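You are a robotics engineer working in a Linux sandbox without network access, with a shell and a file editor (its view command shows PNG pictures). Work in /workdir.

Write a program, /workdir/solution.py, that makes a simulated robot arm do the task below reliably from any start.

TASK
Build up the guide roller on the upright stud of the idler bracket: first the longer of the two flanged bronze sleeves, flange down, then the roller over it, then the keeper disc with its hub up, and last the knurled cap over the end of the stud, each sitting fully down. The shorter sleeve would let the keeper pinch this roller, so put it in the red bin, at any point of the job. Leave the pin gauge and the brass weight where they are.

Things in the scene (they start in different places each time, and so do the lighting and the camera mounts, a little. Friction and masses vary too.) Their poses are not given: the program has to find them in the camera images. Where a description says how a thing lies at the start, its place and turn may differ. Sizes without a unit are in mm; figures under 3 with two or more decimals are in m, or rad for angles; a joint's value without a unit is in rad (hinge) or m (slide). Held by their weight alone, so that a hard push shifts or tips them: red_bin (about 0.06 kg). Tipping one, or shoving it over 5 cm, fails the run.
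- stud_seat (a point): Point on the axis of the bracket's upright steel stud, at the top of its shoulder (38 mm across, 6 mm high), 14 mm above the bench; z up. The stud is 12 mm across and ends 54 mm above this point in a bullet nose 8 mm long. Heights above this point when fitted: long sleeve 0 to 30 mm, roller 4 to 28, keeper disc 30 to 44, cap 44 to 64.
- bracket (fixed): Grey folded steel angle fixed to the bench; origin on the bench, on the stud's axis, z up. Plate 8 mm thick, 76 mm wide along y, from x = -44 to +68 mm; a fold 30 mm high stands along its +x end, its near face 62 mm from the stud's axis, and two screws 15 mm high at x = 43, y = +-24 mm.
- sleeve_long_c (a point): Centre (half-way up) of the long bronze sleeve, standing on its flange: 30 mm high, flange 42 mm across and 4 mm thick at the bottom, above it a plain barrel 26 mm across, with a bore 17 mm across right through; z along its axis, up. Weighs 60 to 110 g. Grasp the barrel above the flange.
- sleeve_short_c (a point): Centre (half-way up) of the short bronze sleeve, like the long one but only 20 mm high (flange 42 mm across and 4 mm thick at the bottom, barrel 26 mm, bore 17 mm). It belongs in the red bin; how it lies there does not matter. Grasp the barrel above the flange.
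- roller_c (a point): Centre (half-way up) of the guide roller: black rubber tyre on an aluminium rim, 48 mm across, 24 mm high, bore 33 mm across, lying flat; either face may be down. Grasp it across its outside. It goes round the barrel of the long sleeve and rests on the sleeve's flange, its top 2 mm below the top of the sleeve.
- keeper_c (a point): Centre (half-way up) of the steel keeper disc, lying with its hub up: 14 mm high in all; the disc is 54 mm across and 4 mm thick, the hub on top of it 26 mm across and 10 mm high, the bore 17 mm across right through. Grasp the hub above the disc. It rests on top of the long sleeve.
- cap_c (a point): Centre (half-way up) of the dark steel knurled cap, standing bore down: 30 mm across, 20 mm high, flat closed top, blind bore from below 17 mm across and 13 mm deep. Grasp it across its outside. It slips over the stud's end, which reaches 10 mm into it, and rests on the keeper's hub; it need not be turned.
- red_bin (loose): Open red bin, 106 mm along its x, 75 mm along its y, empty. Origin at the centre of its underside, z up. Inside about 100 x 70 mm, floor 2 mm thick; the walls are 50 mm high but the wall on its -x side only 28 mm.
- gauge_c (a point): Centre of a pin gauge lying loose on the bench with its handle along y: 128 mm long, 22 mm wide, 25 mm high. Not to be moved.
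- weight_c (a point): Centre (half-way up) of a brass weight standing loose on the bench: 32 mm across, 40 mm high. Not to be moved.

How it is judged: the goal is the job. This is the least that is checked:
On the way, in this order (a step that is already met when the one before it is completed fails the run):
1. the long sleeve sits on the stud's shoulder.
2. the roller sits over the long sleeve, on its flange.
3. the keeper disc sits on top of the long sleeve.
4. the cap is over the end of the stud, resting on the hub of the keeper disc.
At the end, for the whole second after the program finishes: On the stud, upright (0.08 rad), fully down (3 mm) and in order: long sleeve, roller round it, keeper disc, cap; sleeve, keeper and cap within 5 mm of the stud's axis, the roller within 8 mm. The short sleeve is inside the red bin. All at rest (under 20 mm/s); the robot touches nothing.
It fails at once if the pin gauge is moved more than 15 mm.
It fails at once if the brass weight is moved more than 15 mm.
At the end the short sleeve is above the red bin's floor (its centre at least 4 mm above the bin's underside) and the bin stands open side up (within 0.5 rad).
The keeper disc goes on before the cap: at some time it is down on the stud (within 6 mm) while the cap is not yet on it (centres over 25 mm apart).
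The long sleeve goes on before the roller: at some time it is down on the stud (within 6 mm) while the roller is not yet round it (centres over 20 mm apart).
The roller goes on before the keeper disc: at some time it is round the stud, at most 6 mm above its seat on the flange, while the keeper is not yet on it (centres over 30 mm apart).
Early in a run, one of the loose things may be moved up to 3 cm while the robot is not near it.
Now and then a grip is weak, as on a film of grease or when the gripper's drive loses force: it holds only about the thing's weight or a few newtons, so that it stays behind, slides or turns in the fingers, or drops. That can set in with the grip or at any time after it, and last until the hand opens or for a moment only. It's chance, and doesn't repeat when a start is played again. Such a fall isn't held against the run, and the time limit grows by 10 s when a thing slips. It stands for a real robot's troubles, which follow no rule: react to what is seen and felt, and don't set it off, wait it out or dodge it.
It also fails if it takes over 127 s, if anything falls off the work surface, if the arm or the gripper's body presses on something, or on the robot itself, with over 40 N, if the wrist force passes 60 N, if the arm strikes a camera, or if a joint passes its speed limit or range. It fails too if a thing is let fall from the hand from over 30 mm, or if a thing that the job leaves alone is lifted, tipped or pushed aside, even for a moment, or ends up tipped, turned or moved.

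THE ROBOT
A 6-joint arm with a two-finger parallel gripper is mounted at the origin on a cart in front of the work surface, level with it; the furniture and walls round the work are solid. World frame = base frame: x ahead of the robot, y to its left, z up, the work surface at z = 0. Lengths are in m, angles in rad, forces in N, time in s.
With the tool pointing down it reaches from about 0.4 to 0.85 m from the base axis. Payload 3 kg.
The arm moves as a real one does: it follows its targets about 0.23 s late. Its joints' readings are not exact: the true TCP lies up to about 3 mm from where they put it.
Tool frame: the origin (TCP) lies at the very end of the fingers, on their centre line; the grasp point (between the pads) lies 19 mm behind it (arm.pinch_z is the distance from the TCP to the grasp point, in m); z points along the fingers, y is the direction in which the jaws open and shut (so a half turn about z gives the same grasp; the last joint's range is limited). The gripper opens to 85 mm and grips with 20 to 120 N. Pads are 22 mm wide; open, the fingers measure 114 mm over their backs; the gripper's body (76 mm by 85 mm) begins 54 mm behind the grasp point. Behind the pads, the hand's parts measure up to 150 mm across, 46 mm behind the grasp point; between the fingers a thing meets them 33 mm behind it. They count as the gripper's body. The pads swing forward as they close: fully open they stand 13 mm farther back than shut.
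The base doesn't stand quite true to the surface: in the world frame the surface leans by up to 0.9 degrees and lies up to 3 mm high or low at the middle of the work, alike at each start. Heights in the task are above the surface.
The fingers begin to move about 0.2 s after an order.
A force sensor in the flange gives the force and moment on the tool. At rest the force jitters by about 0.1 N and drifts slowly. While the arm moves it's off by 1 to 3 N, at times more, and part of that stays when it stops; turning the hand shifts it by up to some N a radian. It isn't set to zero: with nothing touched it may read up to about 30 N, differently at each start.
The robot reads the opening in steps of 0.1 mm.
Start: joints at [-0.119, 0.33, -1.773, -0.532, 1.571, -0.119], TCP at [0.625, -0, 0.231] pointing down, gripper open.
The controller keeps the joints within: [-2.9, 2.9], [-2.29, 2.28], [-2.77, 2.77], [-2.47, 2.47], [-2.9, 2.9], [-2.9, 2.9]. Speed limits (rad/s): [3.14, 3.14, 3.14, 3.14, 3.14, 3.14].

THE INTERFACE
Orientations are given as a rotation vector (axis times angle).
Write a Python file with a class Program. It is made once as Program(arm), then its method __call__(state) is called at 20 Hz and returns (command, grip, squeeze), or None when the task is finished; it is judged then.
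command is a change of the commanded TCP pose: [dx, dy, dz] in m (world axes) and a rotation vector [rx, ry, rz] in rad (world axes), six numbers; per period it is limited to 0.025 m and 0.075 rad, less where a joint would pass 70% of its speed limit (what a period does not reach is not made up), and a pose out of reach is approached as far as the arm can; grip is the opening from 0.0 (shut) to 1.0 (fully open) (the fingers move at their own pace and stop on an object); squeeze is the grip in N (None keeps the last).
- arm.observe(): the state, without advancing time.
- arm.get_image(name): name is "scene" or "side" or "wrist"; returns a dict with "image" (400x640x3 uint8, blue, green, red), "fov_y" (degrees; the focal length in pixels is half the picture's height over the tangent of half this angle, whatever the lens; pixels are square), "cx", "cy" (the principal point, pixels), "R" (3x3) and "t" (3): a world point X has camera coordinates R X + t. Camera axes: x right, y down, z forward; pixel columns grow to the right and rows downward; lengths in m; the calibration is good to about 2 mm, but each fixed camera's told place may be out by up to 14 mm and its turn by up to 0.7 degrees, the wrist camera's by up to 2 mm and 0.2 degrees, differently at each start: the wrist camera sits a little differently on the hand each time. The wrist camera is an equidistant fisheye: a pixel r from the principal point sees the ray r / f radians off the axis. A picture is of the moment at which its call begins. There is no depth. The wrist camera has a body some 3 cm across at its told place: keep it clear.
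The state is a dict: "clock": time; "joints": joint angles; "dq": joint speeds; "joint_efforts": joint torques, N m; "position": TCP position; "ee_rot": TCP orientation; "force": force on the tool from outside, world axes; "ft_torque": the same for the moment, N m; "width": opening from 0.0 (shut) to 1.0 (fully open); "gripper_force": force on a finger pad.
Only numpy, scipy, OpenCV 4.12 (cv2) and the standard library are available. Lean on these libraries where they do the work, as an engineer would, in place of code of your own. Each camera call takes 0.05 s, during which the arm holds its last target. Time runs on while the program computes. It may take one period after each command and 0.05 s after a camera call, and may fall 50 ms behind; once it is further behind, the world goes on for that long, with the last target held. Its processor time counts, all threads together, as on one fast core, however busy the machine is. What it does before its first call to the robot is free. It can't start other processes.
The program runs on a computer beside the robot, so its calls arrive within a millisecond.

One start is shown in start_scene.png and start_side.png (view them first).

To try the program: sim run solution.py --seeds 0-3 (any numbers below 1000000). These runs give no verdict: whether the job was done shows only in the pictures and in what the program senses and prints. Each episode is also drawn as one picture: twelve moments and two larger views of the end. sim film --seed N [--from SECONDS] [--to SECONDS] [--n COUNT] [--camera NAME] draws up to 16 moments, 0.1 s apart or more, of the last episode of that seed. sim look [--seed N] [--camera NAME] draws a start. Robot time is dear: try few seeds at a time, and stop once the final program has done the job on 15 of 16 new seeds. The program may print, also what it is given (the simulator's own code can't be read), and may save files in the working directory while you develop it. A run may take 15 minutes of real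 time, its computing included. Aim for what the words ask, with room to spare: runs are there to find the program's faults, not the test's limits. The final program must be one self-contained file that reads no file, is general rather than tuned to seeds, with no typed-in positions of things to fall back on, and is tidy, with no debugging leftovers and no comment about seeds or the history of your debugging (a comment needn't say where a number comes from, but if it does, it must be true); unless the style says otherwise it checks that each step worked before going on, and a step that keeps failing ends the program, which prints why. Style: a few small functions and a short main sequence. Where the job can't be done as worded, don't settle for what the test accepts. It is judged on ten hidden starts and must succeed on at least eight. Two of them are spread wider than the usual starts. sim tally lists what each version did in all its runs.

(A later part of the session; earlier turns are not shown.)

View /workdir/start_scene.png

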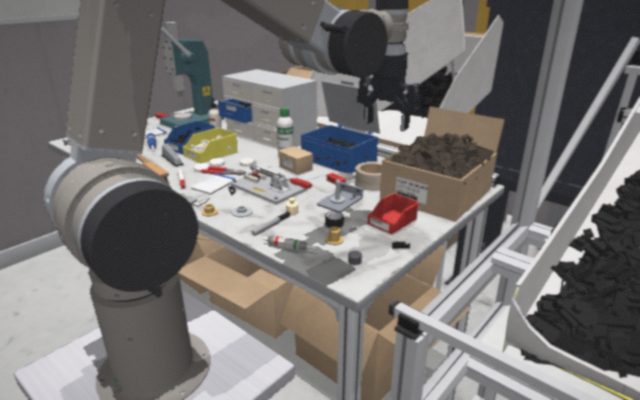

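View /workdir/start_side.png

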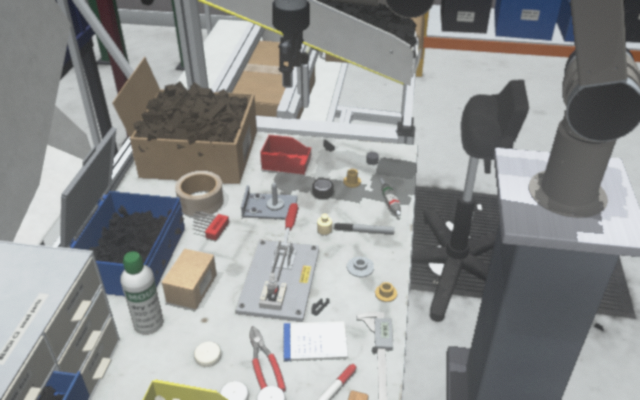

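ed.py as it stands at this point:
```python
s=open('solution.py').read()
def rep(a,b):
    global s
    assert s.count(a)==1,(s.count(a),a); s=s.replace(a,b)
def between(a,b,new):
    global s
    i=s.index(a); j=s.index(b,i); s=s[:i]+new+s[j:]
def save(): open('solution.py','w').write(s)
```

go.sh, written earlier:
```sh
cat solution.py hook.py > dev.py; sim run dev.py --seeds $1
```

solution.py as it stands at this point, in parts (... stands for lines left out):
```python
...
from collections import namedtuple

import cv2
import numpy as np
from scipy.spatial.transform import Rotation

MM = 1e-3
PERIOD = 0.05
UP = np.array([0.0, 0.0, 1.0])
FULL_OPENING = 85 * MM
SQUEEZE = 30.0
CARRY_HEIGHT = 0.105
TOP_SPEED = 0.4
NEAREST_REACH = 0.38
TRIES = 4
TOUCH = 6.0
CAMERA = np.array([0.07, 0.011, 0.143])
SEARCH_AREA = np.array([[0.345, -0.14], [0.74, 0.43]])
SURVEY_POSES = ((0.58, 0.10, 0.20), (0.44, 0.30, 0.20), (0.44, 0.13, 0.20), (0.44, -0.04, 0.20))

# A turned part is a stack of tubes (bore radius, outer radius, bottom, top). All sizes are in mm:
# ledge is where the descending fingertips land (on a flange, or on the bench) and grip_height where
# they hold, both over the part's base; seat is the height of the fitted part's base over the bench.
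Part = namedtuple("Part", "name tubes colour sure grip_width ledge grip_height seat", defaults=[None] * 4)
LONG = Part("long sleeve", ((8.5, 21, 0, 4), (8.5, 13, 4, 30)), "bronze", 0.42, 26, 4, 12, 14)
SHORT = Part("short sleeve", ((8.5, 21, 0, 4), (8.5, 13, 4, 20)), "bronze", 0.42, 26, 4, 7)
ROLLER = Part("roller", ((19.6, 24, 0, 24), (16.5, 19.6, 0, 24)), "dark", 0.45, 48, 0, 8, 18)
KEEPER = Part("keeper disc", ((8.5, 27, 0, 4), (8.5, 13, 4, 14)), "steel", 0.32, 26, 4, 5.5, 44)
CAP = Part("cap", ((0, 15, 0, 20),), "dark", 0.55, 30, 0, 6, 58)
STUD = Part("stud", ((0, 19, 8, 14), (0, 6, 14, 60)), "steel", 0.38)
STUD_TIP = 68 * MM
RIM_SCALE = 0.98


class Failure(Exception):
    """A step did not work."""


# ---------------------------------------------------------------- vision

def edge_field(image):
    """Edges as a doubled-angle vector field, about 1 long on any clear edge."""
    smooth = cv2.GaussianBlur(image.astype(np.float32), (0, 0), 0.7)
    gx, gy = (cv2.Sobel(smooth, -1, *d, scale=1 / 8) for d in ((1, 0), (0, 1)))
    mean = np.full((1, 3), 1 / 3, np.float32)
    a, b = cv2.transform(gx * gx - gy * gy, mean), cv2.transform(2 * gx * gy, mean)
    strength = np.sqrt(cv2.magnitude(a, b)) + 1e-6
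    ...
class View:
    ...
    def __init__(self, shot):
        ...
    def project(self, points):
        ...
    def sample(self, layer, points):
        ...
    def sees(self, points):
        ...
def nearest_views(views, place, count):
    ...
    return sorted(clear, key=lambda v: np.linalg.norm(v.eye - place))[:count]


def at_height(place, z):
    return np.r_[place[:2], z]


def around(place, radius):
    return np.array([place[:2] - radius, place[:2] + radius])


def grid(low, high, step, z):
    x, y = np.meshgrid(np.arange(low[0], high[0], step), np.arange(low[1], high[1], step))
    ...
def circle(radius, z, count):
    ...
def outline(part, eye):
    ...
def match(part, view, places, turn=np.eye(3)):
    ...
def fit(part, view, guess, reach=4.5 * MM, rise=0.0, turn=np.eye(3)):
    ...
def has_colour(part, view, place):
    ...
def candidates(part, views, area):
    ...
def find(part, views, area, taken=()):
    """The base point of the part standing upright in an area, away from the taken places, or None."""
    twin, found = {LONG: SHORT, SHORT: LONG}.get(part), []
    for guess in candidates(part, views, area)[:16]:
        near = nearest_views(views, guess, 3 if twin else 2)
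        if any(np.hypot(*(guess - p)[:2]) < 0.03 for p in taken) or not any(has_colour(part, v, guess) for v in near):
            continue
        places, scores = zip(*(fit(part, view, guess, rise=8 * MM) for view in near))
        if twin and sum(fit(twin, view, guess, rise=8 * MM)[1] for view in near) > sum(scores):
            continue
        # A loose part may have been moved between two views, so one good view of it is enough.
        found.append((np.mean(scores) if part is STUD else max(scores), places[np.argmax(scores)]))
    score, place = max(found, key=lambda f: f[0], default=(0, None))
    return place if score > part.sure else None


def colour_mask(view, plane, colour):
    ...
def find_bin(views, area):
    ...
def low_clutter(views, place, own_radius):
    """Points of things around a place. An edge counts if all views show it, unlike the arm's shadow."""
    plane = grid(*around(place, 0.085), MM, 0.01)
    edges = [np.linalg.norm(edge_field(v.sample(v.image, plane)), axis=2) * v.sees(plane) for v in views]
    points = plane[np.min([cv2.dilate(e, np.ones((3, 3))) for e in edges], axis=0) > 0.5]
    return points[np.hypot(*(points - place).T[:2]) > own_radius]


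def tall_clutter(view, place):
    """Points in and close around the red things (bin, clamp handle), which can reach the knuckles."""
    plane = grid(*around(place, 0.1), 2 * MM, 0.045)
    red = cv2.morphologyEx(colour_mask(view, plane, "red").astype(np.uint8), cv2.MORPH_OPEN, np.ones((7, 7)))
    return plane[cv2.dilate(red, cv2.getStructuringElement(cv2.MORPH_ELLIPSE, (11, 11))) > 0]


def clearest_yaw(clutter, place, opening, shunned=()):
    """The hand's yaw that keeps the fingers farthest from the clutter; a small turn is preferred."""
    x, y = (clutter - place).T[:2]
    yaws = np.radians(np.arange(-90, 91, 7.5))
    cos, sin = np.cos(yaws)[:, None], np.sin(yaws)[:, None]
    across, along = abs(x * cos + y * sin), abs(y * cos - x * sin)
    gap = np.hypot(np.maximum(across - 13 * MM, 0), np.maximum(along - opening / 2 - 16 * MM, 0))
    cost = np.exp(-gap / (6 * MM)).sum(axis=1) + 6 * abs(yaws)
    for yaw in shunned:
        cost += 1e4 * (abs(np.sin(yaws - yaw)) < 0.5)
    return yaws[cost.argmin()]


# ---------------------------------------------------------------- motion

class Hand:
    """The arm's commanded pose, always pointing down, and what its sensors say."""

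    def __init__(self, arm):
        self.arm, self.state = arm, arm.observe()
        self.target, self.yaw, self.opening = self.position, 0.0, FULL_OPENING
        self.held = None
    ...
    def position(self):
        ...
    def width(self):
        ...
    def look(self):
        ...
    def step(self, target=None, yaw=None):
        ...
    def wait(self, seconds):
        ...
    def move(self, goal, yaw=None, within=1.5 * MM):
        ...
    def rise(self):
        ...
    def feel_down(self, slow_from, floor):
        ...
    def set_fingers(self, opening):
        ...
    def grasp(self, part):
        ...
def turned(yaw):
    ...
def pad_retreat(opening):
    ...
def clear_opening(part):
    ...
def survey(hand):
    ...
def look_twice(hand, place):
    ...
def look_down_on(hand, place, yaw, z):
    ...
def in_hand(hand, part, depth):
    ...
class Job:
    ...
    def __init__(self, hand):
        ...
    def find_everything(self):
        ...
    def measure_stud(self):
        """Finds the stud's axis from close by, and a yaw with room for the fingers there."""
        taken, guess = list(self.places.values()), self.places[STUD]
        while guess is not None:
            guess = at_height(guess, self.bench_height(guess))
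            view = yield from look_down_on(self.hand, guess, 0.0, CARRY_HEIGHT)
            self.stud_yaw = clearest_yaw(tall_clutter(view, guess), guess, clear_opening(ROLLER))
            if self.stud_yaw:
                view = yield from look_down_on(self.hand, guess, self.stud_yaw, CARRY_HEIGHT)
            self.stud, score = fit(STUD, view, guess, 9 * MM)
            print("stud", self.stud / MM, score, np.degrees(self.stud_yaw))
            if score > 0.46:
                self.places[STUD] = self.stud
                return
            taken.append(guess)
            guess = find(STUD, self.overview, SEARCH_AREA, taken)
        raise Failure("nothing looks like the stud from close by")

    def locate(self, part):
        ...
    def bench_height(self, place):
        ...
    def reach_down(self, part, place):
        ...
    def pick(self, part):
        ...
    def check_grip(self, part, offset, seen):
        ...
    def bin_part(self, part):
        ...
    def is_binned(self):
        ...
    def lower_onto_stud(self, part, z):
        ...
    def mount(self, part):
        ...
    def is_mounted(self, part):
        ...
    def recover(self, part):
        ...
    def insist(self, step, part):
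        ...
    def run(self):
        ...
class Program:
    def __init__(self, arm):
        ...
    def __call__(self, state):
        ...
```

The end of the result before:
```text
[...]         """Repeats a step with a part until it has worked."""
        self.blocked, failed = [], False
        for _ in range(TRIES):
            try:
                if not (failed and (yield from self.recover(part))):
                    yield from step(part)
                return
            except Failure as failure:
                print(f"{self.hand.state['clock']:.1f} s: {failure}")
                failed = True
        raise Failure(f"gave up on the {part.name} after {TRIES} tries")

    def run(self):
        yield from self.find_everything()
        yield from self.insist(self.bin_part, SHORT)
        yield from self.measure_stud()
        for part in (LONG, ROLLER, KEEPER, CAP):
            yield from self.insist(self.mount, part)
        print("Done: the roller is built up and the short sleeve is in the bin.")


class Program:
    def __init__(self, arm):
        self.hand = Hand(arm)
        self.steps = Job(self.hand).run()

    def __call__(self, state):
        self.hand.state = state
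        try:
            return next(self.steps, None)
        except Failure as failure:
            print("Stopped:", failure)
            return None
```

```bash
cd /workdir; cp solution.py v1.py; python3 - <<'E'
from ed import *
import ed
between("MM = 1e-3","class Failure",'''MM = 1e-3
UP = np.array([0.0, 0.0, 1.0])
PERIOD = 0.05
TRIES = 4

FULL_OPENING = 85 * MM
SQUEEZE = 30.0
TOUCH = 6.0                                 # change of wrist force that counts as a contact, N
TRAVEL, DESCENT, CREEP = 0.4, 0.03, 0.009   # speeds, m/s
CARRY_HEIGHT = 0.105                        # a held part clears the stud, the bin and the clamp
NEAREST_REACH = 0.40
CAMERA = np.array([0.07, 0.011, 0.143])     # the wrist camera from the TCP, at zero yaw
SEARCH_AREA = np.array([[0.345, -0.14], [0.74, 0.43]])
SURVEY_POSES = ((0.58, 0.10, 0.20), (0.42, 0.30, 0.20), (0.42, 0.13, 0.20), (0.42, -0.04, 0.20))

# A turned part, sizes in mm.
#   tubes: its shape, as (bore radius, outer radius, bottom, top)
#   sure: the least outline match that counts as having seen it
#   ledge: the height of the flange on which the fingertips can feel its level, 0 if it has none
#   grip_height: the fingertips' height over its base when it is held
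#   seat: the height of its base over the bench when it is fitted
Part = namedtuple("Part", "name tubes colour sure grip_width ledge grip_height seat", defaults=[None] * 4)
LONG = Part("long sleeve", ((8.5, 21, 0, 4), (8.5, 13, 4, 30)), "bronze", 0.42, 26, 4, 12, 14)
SHORT = Part("short sleeve", ((8.5, 21, 0, 4), (8.5, 13, 4, 20)), "bronze", 0.42, 26, 4, 7)
ROLLER = Part("roller", ((19.6, 24, 0, 24), (16.5, 19.6, 0, 24)), "dark", 0.45, 48, 0, 8, 18)
KEEPER = Part("keeper disc", ((8.5, 27, 0, 4), (8.5, 13, 4, 14)), "steel", 0.32, 26, 4, 5.5, 44)
CAP = Part("cap", ((0, 15, 0, 20),), "dark", 0.52, 30, 0, 6, 58)
STUD = Part("stud", ((0, 19, 8, 14), (0, 6, 14, 60)), "steel", 0.38)
STUD_TIP = 68 * MM
RIM_SCALE = 0.98                            # rims appear this much smaller than their stated size


''')
i=ed.s.index("# ---------------------------------------------------------------- motion")
ed.s=ed.s[:i]+'''# ---------------------------------------------------------------- motion

def turned(yaw):
    return Rotation.from_rotvec(yaw * UP).as_matrix()


def within_reach(goal):
    return at_height(goal * max(1, NEAREST_REACH / np.hypot(*goal[:2])), goal[2])


def pad_retreat(opening):
    """How far the fingertips stand behind the TCP at an opening."""
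    return 13 * MM * (opening / FULL_OPENING) ** 2.5


def clear_opening(part):
    return (part.grip_width + 11) * MM


class Hand:
    """The arm's commanded pose, always pointing down, and what its sensors say."""

    def __init__(self, arm):
        self.arm, self.state = arm, arm.observe()
        self.target, self.yaw, self.opening = self.position, 0.0, FULL_OPENING
        self.held = None

    @property
    def position(self):
        return np.array(self.state["position"])

    @property
    def width(self):
        return self.state["width"] * FULL_OPENING

    def look(self):
        self.state = self.arm.observe()
        return View(self.arm.get_image("wrist"))

    def step(self, target, yaw):
        """One control period. Fails if the held part is gone."""
        if self.held and self.width < (self.held.grip_width - 6) * MM:
            part, self.held = self.held, None
            raise Failure(f"the {part.name} slipped out of the fingers")
        command = np.r_[target - self.target, 0, 0, yaw - self.yaw]
        self.target, self.yaw = target, yaw
        yield command, self.opening / FULL_OPENING, SQUEEZE

    def wait(self, seconds):
        for _ in range(round(seconds / PERIOD)):
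            yield from self.step(self.target, self.yaw)

    def move(self, goal, yaw=None, within=1.5 * MM):
        """Moves along a straight line and waits until the arm has followed to within a distance."""
        start, yaw0, goal = self.target, self.yaw, np.array(goal, float)
        turn = 0.0 if yaw is None else yaw - yaw0
        distance = np.linalg.norm(goal - start)
        swing = np.arctan2(goal[1], goal[0]) - np.arctan2(start[1], start[0])
        # Slow enough that the controller never cuts a command short, also at the last joint.
        duration = max(1.5 * distance / TRAVEL, 1.5 * np.sqrt(distance), abs(turn) / 0.95, abs(turn - swing) / 1.25)
        for u in np.linspace(0, 1, int(duration / PERIOD) + 2)[1:]:
            s = u * u * (3 - 2 * u)
            yield from self.step(start + s * (goal - start), yaw0 + s * turn)
        for _ in range(20):
            if np.linalg.norm(self.position - goal) < within and abs(self.state["dq"][5]) < 30 * within:
                return
            yield from self.wait(PERIOD)
        if np.linalg.norm(self.position - goal) > within + 3 * MM:
            self.target = self.position
            raise Failure(f"the arm does not get to {goal.round(3)}")

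    def rise(self):
        yield from self.move(at_height(self.target, max(self.target[2], CARRY_HEIGHT)), within=0.012)

    def feel_down(self, creep_from, floor):
        """Descends to floor, slowly below creep_from, and stops at a touch. Returns its force, or None."""
        rest = np.array(self.state["force"])
        for _ in range(200):
            force = self.state["force"] - rest
            if np.linalg.norm(force) > TOUCH:
                yield from self.step(at_height(self.target, self.position[2] + MM), self.yaw)
                return force
            if self.position[2] < floor + 1.5 * MM:
                break
            z = self.target[2] - PERIOD * (DESCENT if self.target[2] > creep_from else CREEP)
            yield from self.step(at_height(self.target, max(floor, z)), self.yaw)
        return None

    def set_fingers(self, opening):
        """Opens or shuts the fingers and waits until they have stopped."""
        self.opening, self.held = opening, None
        yield from self.wait(0.3)
        for _ in range(30):
            before = self.width
            yield from self.wait(0.1)
            if abs(self.width - before) < 0.25 * MM:
                return

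    def grasp(self, part):
        """Shuts the fingers on a part, afresh if the grip feels weak."""
        for _ in range(TRIES):
            yield from self.set_fingers(0.0)
            if abs(self.width / MM - part.grip_width) > 5:
                raise Failure(f"the fingers did not close on the {part.name}")
            if self.state["gripper_force"] > SQUEEZE / 2:
                self.held = part
                return
            yield from self.set_fingers(clear_opening(part))
        raise Failure(f"the grip on the {part.name} stays weak")


# ---------------------------------------------------------------- looking

def survey(hand):
    hand.opening = FULL_OPENING
    views = [hand.look()]
    for pose in SURVEY_POSES:
        yield from hand.move(pose, 0.0, within=0.012)
        views.append(hand.look())
    return views


def look_twice(hand, place):
    """Two views of a place from a little apart."""
    hand.opening, views = FULL_OPENING, []
    for offset in ((0.01, 0.025, 0.15), (-0.02, -0.01, 0.13)):
        yield from hand.move(within_reach(at_height(place, 0) + offset), 0.0, within=0.012)
        views.append(hand.look())
    return views


def look_down_on(hand, place, yaw, z):
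    """A view from straight above a place, so that its height does not affect where it appears."""
    yield from hand.move(within_reach(at_height(place - turned(yaw) @ CAMERA, z)), yaw, within=2.5 * MM)
    return hand.look()


def look_in_hand(hand, part, depth):
    """The held part's base in the hand's frame, taken to lie at a depth below the TCP. Fails if it is tilted."""
    view, turn, fits = hand.look(), turned(hand.yaw), []
    for tilt in np.radians([0, -8, 8, -18, 18]):
        pose = turn @ Rotation.from_rotvec([0, tilt, 0]).as_matrix()
        guess = hand.position + 8 * MM * UP - (depth + 10 * MM) * pose[:, 2]
        place, score = fit(part, view, guess, 6 * MM, 6 * MM, pose)
        fits.append((score + 0.04 * (tilt == 0), tilt, place))
    score, tilt, place = max(fits, key=lambda f: f[0])
    if tilt or score < 0.3:
        raise Failure(f"the {part.name} does not sit straight in the fingers")
    sight = view.eye - place
    return turn.T @ (place + sight / sight[2] * (hand.position[2] - depth - place[2]) - hand.position)


# ---------------------------------------------------------------- the job

class Job:
    """The steps of the job, and what has been learnt about the scene."""

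    def __init__(self, hand):
        self.hand = hand
        self.places = {}    # where each thing was last seen
        self.homes = {}     # where each part was first picked, and with what yaw
        self.felt = []      # points of the bench whose height is known by touch
        self.blocked = []   # yaws with which the fingers did not get down beside the present part
        self.overview = self.bin = self.stud = self.stud_yaw = None

    def run(self):
        yield from self.find_everything()
        yield from self.insist(self.put_in_bin, SHORT)
        yield from self.measure_stud()
        for part in (LONG, ROLLER, KEEPER, CAP):
            yield from self.insist(self.mount, part)
        print("Done: the roller is built up and the short sleeve is in the bin.")

    def insist(self, step, part):
        """Repeats a step with a part until it has worked."""
        self.blocked = []
        for attempt in range(TRIES):
            try:
                if attempt == 0 or not (yield from self.recover(part)):
                    yield from step(part)
                return
            except Failure as failure:
                print(f"At {self.hand.state['clock']:.0f} s {failure}.")
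        raise Failure(f"gave up on the {part.name} after {TRIES} tries")

    def recover(self, part):
        """Empties the hand after a failed step. Tells whether the part is where it belongs after all."""
        hand = self.hand
        if hand.held:
            home, yaw = self.homes[part]
            yield from hand.rise()
            yield from hand.move(at_height(home, CARRY_HEIGHT), yaw, within=5 * MM)
            yield from hand.move(at_height(home, 0.06), within=5 * MM)
            yield from hand.feel_down(0.025, self.bench_height(home) + 3 * MM)
        self.places[part] = hand.position
        yield from hand.set_fingers(clear_opening(part))
        yield from hand.rise()
        goal = self.bin if part is SHORT else self.stud
        if apart(hand.position, goal) > 0.08:
            return False
        yield from hand.move(at_height(goal, CARRY_HEIGHT), within=5 * MM)
        return self.is_binned() if part is SHORT else self.is_mounted(part)

    def find_everything(self):
        self.overview = yield from survey(self.hand)
        for part in (LONG, SHORT, ROLLER, CAP, STUD, KEEPER):
            place = find(part, self.overview, SEARCH_AREA, self.places.values())
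            if place is not None:
                self.places[part] = place
        if STUD not in self.places:
            raise Failure("the stud is not to be seen")
        self.stud, self.bin = self.places[STUD], find_bin(self.overview, SEARCH_AREA)[0]

    def measure_stud(self):
        """Finds the stud's axis from close by, and a yaw with room for the fingers there."""
        taken, guess = list(self.places.values()), self.stud
        while guess is not None:
            guess = at_height(guess, self.bench_height(guess))
            view = yield from look_down_on(self.hand, guess, 0.0, CARRY_HEIGHT)
            self.stud_yaw = clearest_yaw(tall_clutter(view, guess), guess, clear_opening(ROLLER))
            if self.stud_yaw:
                view = yield from look_down_on(self.hand, guess, self.stud_yaw, CARRY_HEIGHT)
            self.stud, score = fit(STUD, view, guess, 9 * MM)
            if score > 0.46:
                return
            taken.append(guess)
            guess = find(STUD, self.overview, SEARCH_AREA, taken)
        raise Failure("nothing looks like the stud from close by")

    def bench_height(self, place):
        """The bench's height at a place, from where it has been felt."""
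        if not self.felt:
            return 0.0
        return np.average([p[2] for p in self.felt], weights=[(apart(p, place) + 0.02) ** -2 for p in self.felt])

    def locate(self, part):
        """Finds a part afresh, near its last place or else anywhere. Returns its place and two close views."""
        guess = self.places.get(part)
        for search_everywhere in (False, True):
            if search_everywhere:
                guess = find(part, (yield from survey(self.hand)), SEARCH_AREA, [self.stud])
            if guess is not None:
                views = yield from look_twice(self.hand, guess)
                place = find(part, views, around(guess, 0.06), [self.stud])
                if place is not None:
                    return fit(part, views[1], at_height(place, self.bench_height(place)), 6 * MM)[0], views
        raise Failure(f"the {part.name} is not to be seen standing upright")

    def reach_down(self, part, place):
        """Brings the open fingers down beside a part. Returns the height of the part's base.

        The height is felt on the part's flange. Without one it is taken to be the bench's, unless
        the part has been dropped and may stand on something.
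        """
        hand = self.hand
        dropped = apart(self.homes.setdefault(part, (place, hand.yaw))[0], place) > 0.012
        landing = place[2] + part.ledge * MM - pad_retreat(clear_opening(part))
        doubt = (18 if dropped else 6) * MM
        yield from hand.move(at_height(place, 0.07), within=0.012)
        yield from hand.move(at_height(place, 0.045), within=5 * MM)
        if dropped or part.ledge:
            touch = yield from hand.feel_down(landing + doubt, landing - 12 * MM)
        else:
            touch = yield from hand.feel_down(landing + 10 * MM, landing + part.grip_height * MM)
            if touch is None:
                return place[2]
        base = place[2] + hand.position[2] - landing
        if touch is None or base > place[2] + doubt:
            self.blocked.append(hand.yaw)
            raise Failure(f"the fingers do not get down beside the {part.name}")
        if part.ledge and not dropped:
            self.felt.append(at_height(place, base))
        return base

    def pick(self, part):
        """Grasps and lifts a part. Returns its base in the hand's frame: the best estimate, and as it looks."""
        hand = self.hand
        place, views = yield from self.locate(part)
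        clutter = np.vstack([low_clutter(views, place, (part.tubes[0][1] + 6) * MM), tall_clutter(views[1], place)])
        hand.opening = clear_opening(part)
        view = yield from look_down_on(hand, place, clearest_yaw(clutter, place, hand.opening, self.blocked), 0.09)
        place, score = fit(part, view, place, 6 * MM)
        if score < 0.8 * part.sure:
            raise Failure(f"the {part.name} is no longer where it was seen")
        base = yield from self.reach_down(part, place)
        yield from hand.move(at_height(place, base + part.grip_height * MM - pad_retreat(part.grip_width * MM)))
        yield from hand.grasp(part)
        seen = look_in_hand(hand, part, hand.position[2] - base)
        aimed = turned(hand.yaw).T @ (place - hand.position)
        yield from hand.rise()
        return np.r_[(seen[0] + aimed[0]) / 2, seen[1:]], seen

    def put_in_bin(self, part):
        hand = self.hand
        offset, _ = yield from self.pick(part)
        view = yield from look_down_on(hand, self.bin, np.copysign(np.pi / 2, hand.yaw), 0.13)
        self.bin, heading = find_bin([view], around(self.bin, 0.11))
        spot, yaw = spot_in_bin(self.bin, heading, tall_clutter(view, self.bin), hand.yaw)
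        yield from hand.move(at_height(spot, 0.085), yaw, within=3 * MM)
        release = self.bench_height(spot) + 10 * MM - offset[2]
        yield from hand.feel_down(0.0, release)
        if hand.position[2] > release + 12 * MM:
            raise Failure(f"the {part.name} does not go into the bin")
        yield from hand.set_fingers((part.grip_width + 4) * MM)
        yield from hand.rise()
        if not self.is_binned():
            raise Failure(f"the {part.name} is not in the bin")

    def is_binned(self):
        return colour_mask(self.hand.look(), grid(*around(self.bin, 0.035), MM, 0.01), "bronze").sum() > 300

    def mount(self, part):
        hand, turn = self.hand, turned(self.stud_yaw)
        offset, seen = yield from self.pick(part)
        yield from hand.move(at_height(self.stud - turn @ offset, CARRY_HEIGHT), self.stud_yaw, within=6 * MM)
        # To the camera, a slide down the fingers looks like a shift along the hand's x.
        slide = (look_in_hand(hand, part, -seen[2]) - seen)[0] * CAMERA[2] / CAMERA[0]
        offset = turn @ offset - (slide * UP if slide > 2 * MM else 0)
        yield from hand.move(at_height(self.stud, STUD_TIP + 8 * MM) - offset)
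        yield from self.lower_onto_stud(part, self.stud[2] + part.seat * MM - offset[2])
        yield from hand.set_fingers(clear_opening(part))
        yield from hand.rise()
        if not self.is_mounted(part):
            raise Failure(f"the {part.name} is not on its seat")

    def lower_onto_stud(self, part, z):
        """Lowers the held part to its seat, at TCP height z, giving way sideways where it catches."""
        hand = self.hand
        for _ in range(5):
            force = yield from hand.feel_down(z + 6 * MM, z - 8 * MM)
            excess = hand.position[2] - z
            if force is None:
                return      # a weakly held part meets its seat unfelt; the camera checks it next
            if excess < (5 if part is CAP else 10) * MM:
                if part is LONG and excess > -4 * MM:
                    self.stud = self.stud + excess * UP
                    self.felt.append(self.stud)
                return
            yield from hand.move(hand.target + 3 * MM * UP)
            yield from hand.move(hand.target + 1.5 * MM * at_height(force, 0) / np.hypot(*force[:2]))
        raise Failure(f"the {part.name} does not go down the stud")

    def is_mounted(self, part):
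        seat = self.stud + part.seat * MM * UP
        place, score = fit(part, self.hand.look(), seat, 6 * MM)
        return score > 0.38 and apart(place, seat) < (8 if part is ROLLER else 5) * MM


class Program:
    def __init__(self, arm):
        self.hand = Hand(arm)
        self.steps = Job(self.hand).run()

    def __call__(self, state):
        self.hand.state = state
        try:
            return next(self.steps, None)
        except Failure as failure:
            print(f"Stopped: {failure}.")
            return None
'''
rep('''def around(place''','''def apart(a, b):
    """The horizontal distance between points."""
    return np.hypot(*(a - b).T[:2])


def around(place''')
rep("any(np.hypot(*(guess - p)[:2]) < 0.03 for p in taken)","any(apart(guess, p) < 0.03 for p in taken)")
rep("points[np.hypot(*(points - place).T[:2]) > own_radius]","points[apart(points, place) > own_radius]")
rep('''

# ---------------------------------------------------------------- motion''','''

def spot_in_bin(centre, heading, red, yaw):
    """Where and with what yaw, close to the present one, to set a part down in the bin.

    As a rule in the middle, with the jaws along the bin. If something red crosses its wall and may
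    overhang it, as the clamp's handle can, then at the other end, with the jaws across the bin.
    """
    along, across, _ = ((red - centre) @ turned(heading)).T
    crossing = (abs(along) < 0.06) & (abs(across) > 0.055) & (abs(across) < 0.07)
    if crossing.sum() > 30:
        centre = centre - np.copysign(0.021, along[crossing].mean()) * turned(heading)[:, 0]
    else:
        heading += np.pi / 2
    return centre, yaw + (heading - yaw + np.pi / 2) % np.pi - np.pi / 2


# ---------------------------------------------------------------- motion''')
save()
E
cat >> hook.py <<'E'
def _wrap(name, show):
    f = globals()[name]
    def g(*a, **k):
        r = f(*a, **k); show(r, *a, **k); return r
    globals()[name] = g
def _gap(yaw, clutter, place, opening, shunned=()):
    x, y = (clutter - place).T[:2]
    g = np.hypot(np.maximum(abs(x*np.cos(yaw)+y*np.sin(yaw))-.011, 0), np.maximum(abs(y*np.cos(yaw)-x*np.sin(yaw))-opening/2-.0145, 0))
    print('  yaw', round(np.degrees(yaw)), place/MM, 'gap', np.sort(np.r_[g, [1]*9])[[0, 8]]/MM)
_wrap('clearest_yaw', _gap)
_wrap('spot_in_bin', lambda r, c, h, *a: print('  bin', c/MM, (r[0]-c)/MM, round(np.degrees(r[1]))))
_wrap('look_in_hand', lambda r, h, p, d: print('  hand', p.name, r/MM, round(h.state['gripper_force']), round(h.state['clock'],1)))
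_fd = Hand.feel_down
def _fd2(s, a, b):
    r = yield from _fd(s, a, b); print('  feel', r, 'over floor %.1f' % ((s.position[2]-b)/MM)); return r
Hand.feel_down = _fd2
_im = Job.is_mounted
def _im2(s, part):
    seat = s.stud + part.seat*MM*UP; r = _im(s, part); p, sc = fit(part, View(s.hand.arm.shots[-1]), seat, 6*MM); print('  mounted', r, (p-seat)/MM, round(sc, 2)); return r
Job.is_mounted = _im2
E
cat > t6.py <<'E'
from solution import *; import pickle,glob
np.set_printoptions(precision=1,suppress=True,linewidth=200)
for f in sorted(glob.glob('d/r*.pkl'))[1:]:
    S,L=pickle.load(open(f,'rb')); o=f
    if len(S)<36: 
        if len(S)<10: continue
    v=View(S[9]); V=[View(c) for c in S[:5]]
    try:
        b,_=find_bin(V,SEARCH_AREA); b,h=find_bin([v],around(b,.11)); sp,y=spot_in_bin(b,h,tall_clutter(v,b),1.57); o+=f" bin {b/MM} {(sp-b)/MM} {np.degrees(y):.0f}"
    except Failure: pass
    st=find(STUD,V,SEARCH_AREA); st=at_height(st,-.003)
    M=[c for c in S[12:] if apart(c['st']['position'],st)<.008 and c['st']['gripper_force']<.1 and c['st']['width']<.8 and c['st']['position'][2]<.104]
    if len(M)==4:
        for part,i in ((ROLLER,0),(KEEPER,1),(CAP,2)):
            o+=" %s %.2f/%.2f"%(part.name[:4],*[fit(part,View(M[j]),st+part.seat*MM*UP,6*MM)[1] for j in (i+1,i)])
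    print(o)
E
python3 t6.py
```

```text
d/r001.pkl bin [630.3 187.    0. ] [20.8  3.2  0. ] 9 roll 0.68/0.14 keep 0.50/0.34 cap 0.62/0.26
d/r002.pkl bin [610.2  44.8   0. ] [0. 0. 0.] 95
d/r003.pkl bin [585.5  84.9   0. ] [0. 0. 0.] 76 roll 0.71/0.17 keep 0.52/0.33 cap 0.71/0.27
d/r004.pkl bin [685.6 -81.8   0. ] [0. 0. 0.] 81
d/r005.pkl bin [638.2 193.3   0. ] [20.8  3.   0. ] 8 roll 0.70/0.27 keep 0.45/0.37 cap 0.65/0.33
d/r006.pkl bin [656.2 -66.6   0. ] [0. 0. 0.] 79 roll 0.71/0.22 keep 0.46/0.34 cap 0.63/0.21
d/r007.pkl bin [667.  77.   0.] [0. 0. 0.] 90 roll 0.73/0.14 keep 0.51/0.34 cap 0.70/0.28
d/r008.pkl bin [532.  73.   0.] [0. 0. 0.] 90
d/r009.pkl bin [618.1  99.1   0. ] [0. 0. 0.] 81 roll 0.72/0.24 keep 0.53/0.36 cap 0.67/0.30
d/r010.pkl bin [531.  75.   0.] [0. 0. 0.] 90
d/r011.pkl bin [642.6 -88.6   0. ] [0. 0. 0.] 98 roll 0.75/0.22 keep 0.52/0.36 cap 0.73/0.28
d/r012.pkl bin [609.3 185.5   0. ] [20.9 -1.9  0. ] 175
d/r013.pkl bin [649.6 -40.4   0. ] [0. 0. 0.] 95 roll 0.72/0.20 keep 0.52/0.34 cap 0.71/0.35
d/r014.pkl bin [652.9  16.5   0. ] [0. 0. 0.] 85 roll 0.72/0.17 keep 0.45/0.36 cap 0.69/0.30
d/r015.pkl bin [667.2 -78.    0. ] [0. 0. 0.] 90 roll 0.72/0.20 keep 0.50/0.35 cap 0.67/0.27
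d/r016.pkl bin [644.8  61.8   0. ] [0. 0. 0.] 96 roll 0.72/0.18 keep 0.47/0.33 cap 0.67/0.32
d/r017.pkl bin [636.9 100.2   0. ] [0. 0. 0.] 77
d/r018.pkl bin [640.8  15.5   0. ] [0. 0. 0.] 86 roll 0.73/0.17 keep 0.51/0.37 cap 0.74/0.26
```

```bash
cd /workdir; python3 - <<'E'
from ed import *
rep('''        seat = self.stud + part.seat * MM * UP
        place, score = fit(part, self.hand.look(), seat, 6 * MM)
        return score > 0.38 and apart(place, seat) < (8 if part is ROLLER else 5) * MM
''','''        """Whether the part shows on its seat, and more clearly than the one that it should cover."""
        view, below = self.hand.look(), STACK[STACK.index(part) - 1]
        (place, score), (_, rival) = (fit(p, view, self.stud + p.seat * MM * UP, 6 * MM) for p in (part, below))
        return score > max(0.35, rival) and apart(place, self.stud) < (8 if part is ROLLER else 5) * MM
''')
rep('"steel", 0.38)\n','"steel", 0.38, seat=0)\nSTACK = (STUD, LONG, ROLLER, KEEPER, CAP)\n')
rep("for part in (LONG, ROLLER, KEEPER, CAP):","for part in STACK[1:]:")
rep('''turned(heading)[:, 0]
    else:''','''turned(heading)[:, 0]
        yaw = 0.0
    else:''')
rep("Where and with what yaw, close to the present one, to set a part down in the bin.","Where to set a part down in the bin, and with what yaw, given the present one.")
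save()
E
cat > t6.py <<'E'
from solution import *; import pickle,glob
for f in sorted(glob.glob('d/r*.pkl'))[1:]:
    S,L=pickle.load(open(f,'rb')); o=f
    if len(S)<30: continue
    V=[View(c) for c in S[:5]]
    st=find(STUD,V,SEARCH_AREA); st=at_height(st,-.003)
    M=[c for c in S[12:] if apart(c['st']['position'],st)<.008 and c['st']['gripper_force']<.1 and c['st']['width']<.8 and c['st']['position'][2]<.104]
    if len(M)==4:
        for i in range(4):
            o+=" %s %.2f/%.2f"%(STACK[i+1].name[:4],*[fit(p,View(M[i]),st+p.seat*MM*UP,6*MM)[1] for p in (STACK[i+1],STACK[i])])
        print(o)
E
python3 t6.py; sh go.sh 30 > o2.txt;  sh go.sh 21 >> o2.txt; sh go.sh 10 >> o2.txt; cat o2.txt
```

```text
d/r001.pkl long 0.54/0.29 roll 0.68/0.39 keep 0.50/0.15 cap 0.62/0.38
d/r003.pkl long 0.61/0.30 roll 0.71/0.37 keep 0.52/0.18 cap 0.71/0.39
d/r005.pkl long 0.51/0.32 roll 0.70/0.41 keep 0.45/0.20 cap 0.65/0.31
d/r006.pkl long 0.52/0.30 roll 0.71/0.37 keep 0.46/0.18 cap 0.63/0.36
d/r007.pkl long 0.63/0.34 roll 0.73/0.37 keep 0.51/0.17 cap 0.70/0.36
d/r009.pkl long 0.54/0.28 roll 0.72/0.41 keep 0.53/0.20 cap 0.67/0.32
d/r011.pkl long 0.61/0.30 roll 0.75/0.39 keep 0.52/0.16 cap 0.73/0.35
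d/r013.pkl long 0.60/0.31 roll 0.72/0.39 keep 0.52/0.15 cap 0.71/0.35
d/r014.pkl long 0.54/0.31 roll 0.72/0.46 keep 0.45/0.19 cap 0.69/0.33
d/r015.pkl long 0.56/0.34 roll 0.72/0.39 keep 0.50/0.15 cap 0.67/0.35
d/r016.pkl long 0.61/0.31 roll 0.72/0.35 keep 0.47/0.15 cap 0.67/0.31
d/r018.pkl long 0.63/0.31 roll 0.73/0.41 keep 0.51/0.17 cap 0.74/0.33
seed 30: ran (81.42 s, 1.22 s of it while the program computed)
  peaks (forces smoothed over 0.04 s; joint_speed as a share of its limit): {'wrist_N': 16.05, 'joint_speed': 0.56}
  printed:
    d/r019.pkl
      yaw 38 [459.39 105.31   0.  ] gap [17.19 19.19]
      feel [-2.   -0.01 10.8 ] over floor 8.2
      hand short sleeve [ 1.68 -1.06 -7.16] 29 12.7
      bin [609.4  185.96   0.  ] [20.9  -2.09  0.  ] -6
      feel None over floor 1.2
      yaw 0 [591.49  14.46  -3.75] gap [1000. 1000.]
      yaw -60 [396.39 319.61  -3.75] gap [4.65 8.38]
      feel [-1.33 -1.01  7.45] over floor 10.5
      hand long sleeve [  0.36  -1.08 -12.18] 30 30.8
      hand long sleeve [  0.24  -1.   -12.18] 30 33.2
      feel [-1.67  0.62  6.12] over floor 10.6
      mounted True [-1.35  0.3   0.  ] 0.6
      yaw -82 [433.29  25.85  -3.26] gap [0. 0.]
      feel None over floor 1.3
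      hand roller [ 0.09 -1.07 -4.7 ] 31 45.0
      hand roller [-0.04 -1.18 -4.7 ] 31 47.6
      feel [-1.08  0.75  5.9 ] over floor 8.2
      mounted True [-0.35  0.15  0.  ] 0.71
      yaw -82 [ 490.96 -102.07   -2.38] gap [ 7.79 13.91]
      feel [-1.67  0.26  7.64] over floor 12.4
      hand keeper disc [ 0.12 -1.1  -6.11] 29 60.1
      hand keeper disc [-0.22 -1.02 -6.11] 29 62.7
      feel [-2.5   0.28 10.11] over floor 8.0
      mounted True [0.5  0.15 0.  ] 0.53
      yaw 60 [472.48 340.28  -4.68] gap [0.   1.69]
      feel None over floor 1.2
      hand cap [ 0.75 -1.09 -4.84] 31 73.9
      hand cap [ 1.23 -1.02 -4.84] 21 76.3
      feel [-0.3  -0.38  8.45] over floor 3.4
      mounted True [1.5  0.15 0.  ] 0.75
    Done: the roller is built up and the short sleeve is in the bin.
seed 30 drawn, picture: /workdir/pics/film_29_30.png
1 run
seed 21: ran (90.76 s, 0.96 s of it while the program computed)
  peaks (forces smoothed over 0.04 s; joint_speed as a share of its limit): {'wrist_N': 18.36, 'joint_speed': 0.54}
  printed:
    d/r020.pkl
      yaw -75 [417.31 368.98   0.  ] gap [ 4.88 12.79]
      feel [-2.28 -0.51  7.96] over floor 6.9
      hand short sleeve [-0.8  -1.1  -7.21] 29 14.1
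    At 15 s the short sleeve slipped out of the fingers.
      yaw -75 [415.08 368.86  -5.07] gap [ 7.33 15.36]
      feel [-2.08 -0.18  8.01] over floor 12.0
      hand short sleeve [-0.98 -1.24 -7.16] 31 24.4
      bin [685.54 -81.75   0.  ] [0. 0. 0.] -99
      feel None over floor 1.2
      yaw -15 [617.69 132.82  -5.07] gap [22.26 25.09]
      yaw -30 [574.24   8.73  -5.07] gap [16.05 17.19]
      feel [-2.17  0.19  8.16] over floor 15.6
      hand long sleeve [  0.4   -1.29 -12.21] 30 42.0
      hand long sleeve [  0.37  -1.2  -12.21] 30 43.7
      feel [-2.24 -1.2   8.15] over floor 11.6
      mounted True [-0.8 -0.5  0. ] 0.6
      yaw 68 [477.05 -62.09  -1.93] gap [10.28 12.73]
      feel None over floor 1.3
      hand roller [ 0.02 -1.09 -4.21] 31 55.2
      hand roller [-0.1  -1.14 -4.21] 31 57.8
      feel [-1.8   0.09  5.89] over floor 8.6
      mounted True [-0.5   0.15  0.  ] 0.73
      yaw -38 [420.55  34.72  -2.36] gap [10.04 11.63]
      feel [-1.85 -0.03 12.23] over floor 10.5
      hand keeper disc [ 0.9  -0.89 -5.65] 29 70.4
      hand keeper disc [ 0.94 -1.25 -5.65] 29 72.4
      feel [-2.36 -0.42  9.12] over floor 8.2
      mounted True [ 1.  -0.5  0. ] 0.57
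      yaw -82 [447.51 307.95  -4.73] gap [0. 0.]
      feel None over floor 1.2
      hand cap [ 0.07 -1.23 -4.84] 30 83.8
      hand cap [ 0.08 -1.27 -4.84] 30 86.1
      feel [-2.13 -0.6   8.44] over floor 8.0
      mounted True [0.85 0.15 0.  ] 0.67
    Done: the roller is built up and the short sleeve is in the bin.
seed 21 drawn, picture: /workdir/pics/film_30_21.png
1 run
seed 10: ran (81.96 s, 1.46 s of it while the program computed)
  peaks (forces smoothed over 0.04 s; joint_speed as a share of its limit): {'wrist_N': 14.06, 'joint_speed': 0.58}
  printed:
    d/r021.pkl
      yaw -30 [414.97 295.33   0.  ] gap [5.02 6.38]
      feel [-1.17 -1.27  7.04] over floor 7.1
      hand short sleeve [ 0.92  0.14 -7.18] 29 13.8
      bin [610.16  44.93   0.  ] [0. 0. 0.] -85
      feel None over floor 1.3
      yaw -60 [612.66 159.59  -4.85] gap [22.98 24.9 ]
      yaw -15 [450.13  32.    -4.85] gap [0. 0.]
      feel [-2.55 -0.31  8.7 ] over floor 13.4
      hand long sleeve [  1.37   0.27 -12.14] 29 31.8
      hand long sleeve [  1.57   0.32 -12.14] 30 33.9
      feel [-1.79  0.54  8.77] over floor 11.3
      mounted True [-0.35 -0.8   0.  ] 0.57
      yaw 45 [501.38 -22.58  -3.27] gap [ 8.09 10.93]
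      feel None over floor 1.4
      hand roller [ 0.35  0.25 -4.09] 30 45.3
      hand roller [ 0.34  0.1  -4.09] 31 48.2
      feel [-1.41  0.02  6.31] over floor 7.3
      mounted True [0.5 0.  0. ] 0.69
      yaw 7 [382.66 366.27  -4.52] gap [1.36 4.21]
      feel [-1.59 -0.86  8.85] over floor 11.3
      hand keeper disc [ 0.6   0.33 -6.23] 30 60.7
      hand keeper disc [ 0.55  0.2  -6.23] 13 63.0
      feel [-2.02 -0.72  8.84] over floor 5.5
      mounted True [ 0.7  -0.65  0.  ] 0.47
      yaw 53 [487.43 -94.38  -3.36] gap [0. 0.]
      feel None over floor 1.3
      hand cap [ 0.85  0.26 -4.9 ] 31 74.2
      hand cap [ 0.93  0.15 -4.9 ] 30 77.3
      feel [-1.38 -0.22  8.78] over floor 7.0
      mounted True [ 1.15 -1.    0.  ] 0.68
    Done: the roller is built up and the short sleeve is in the bin.
seed 10 drawn, picture: /workdir/pics/film_31_10.png
1 run
```

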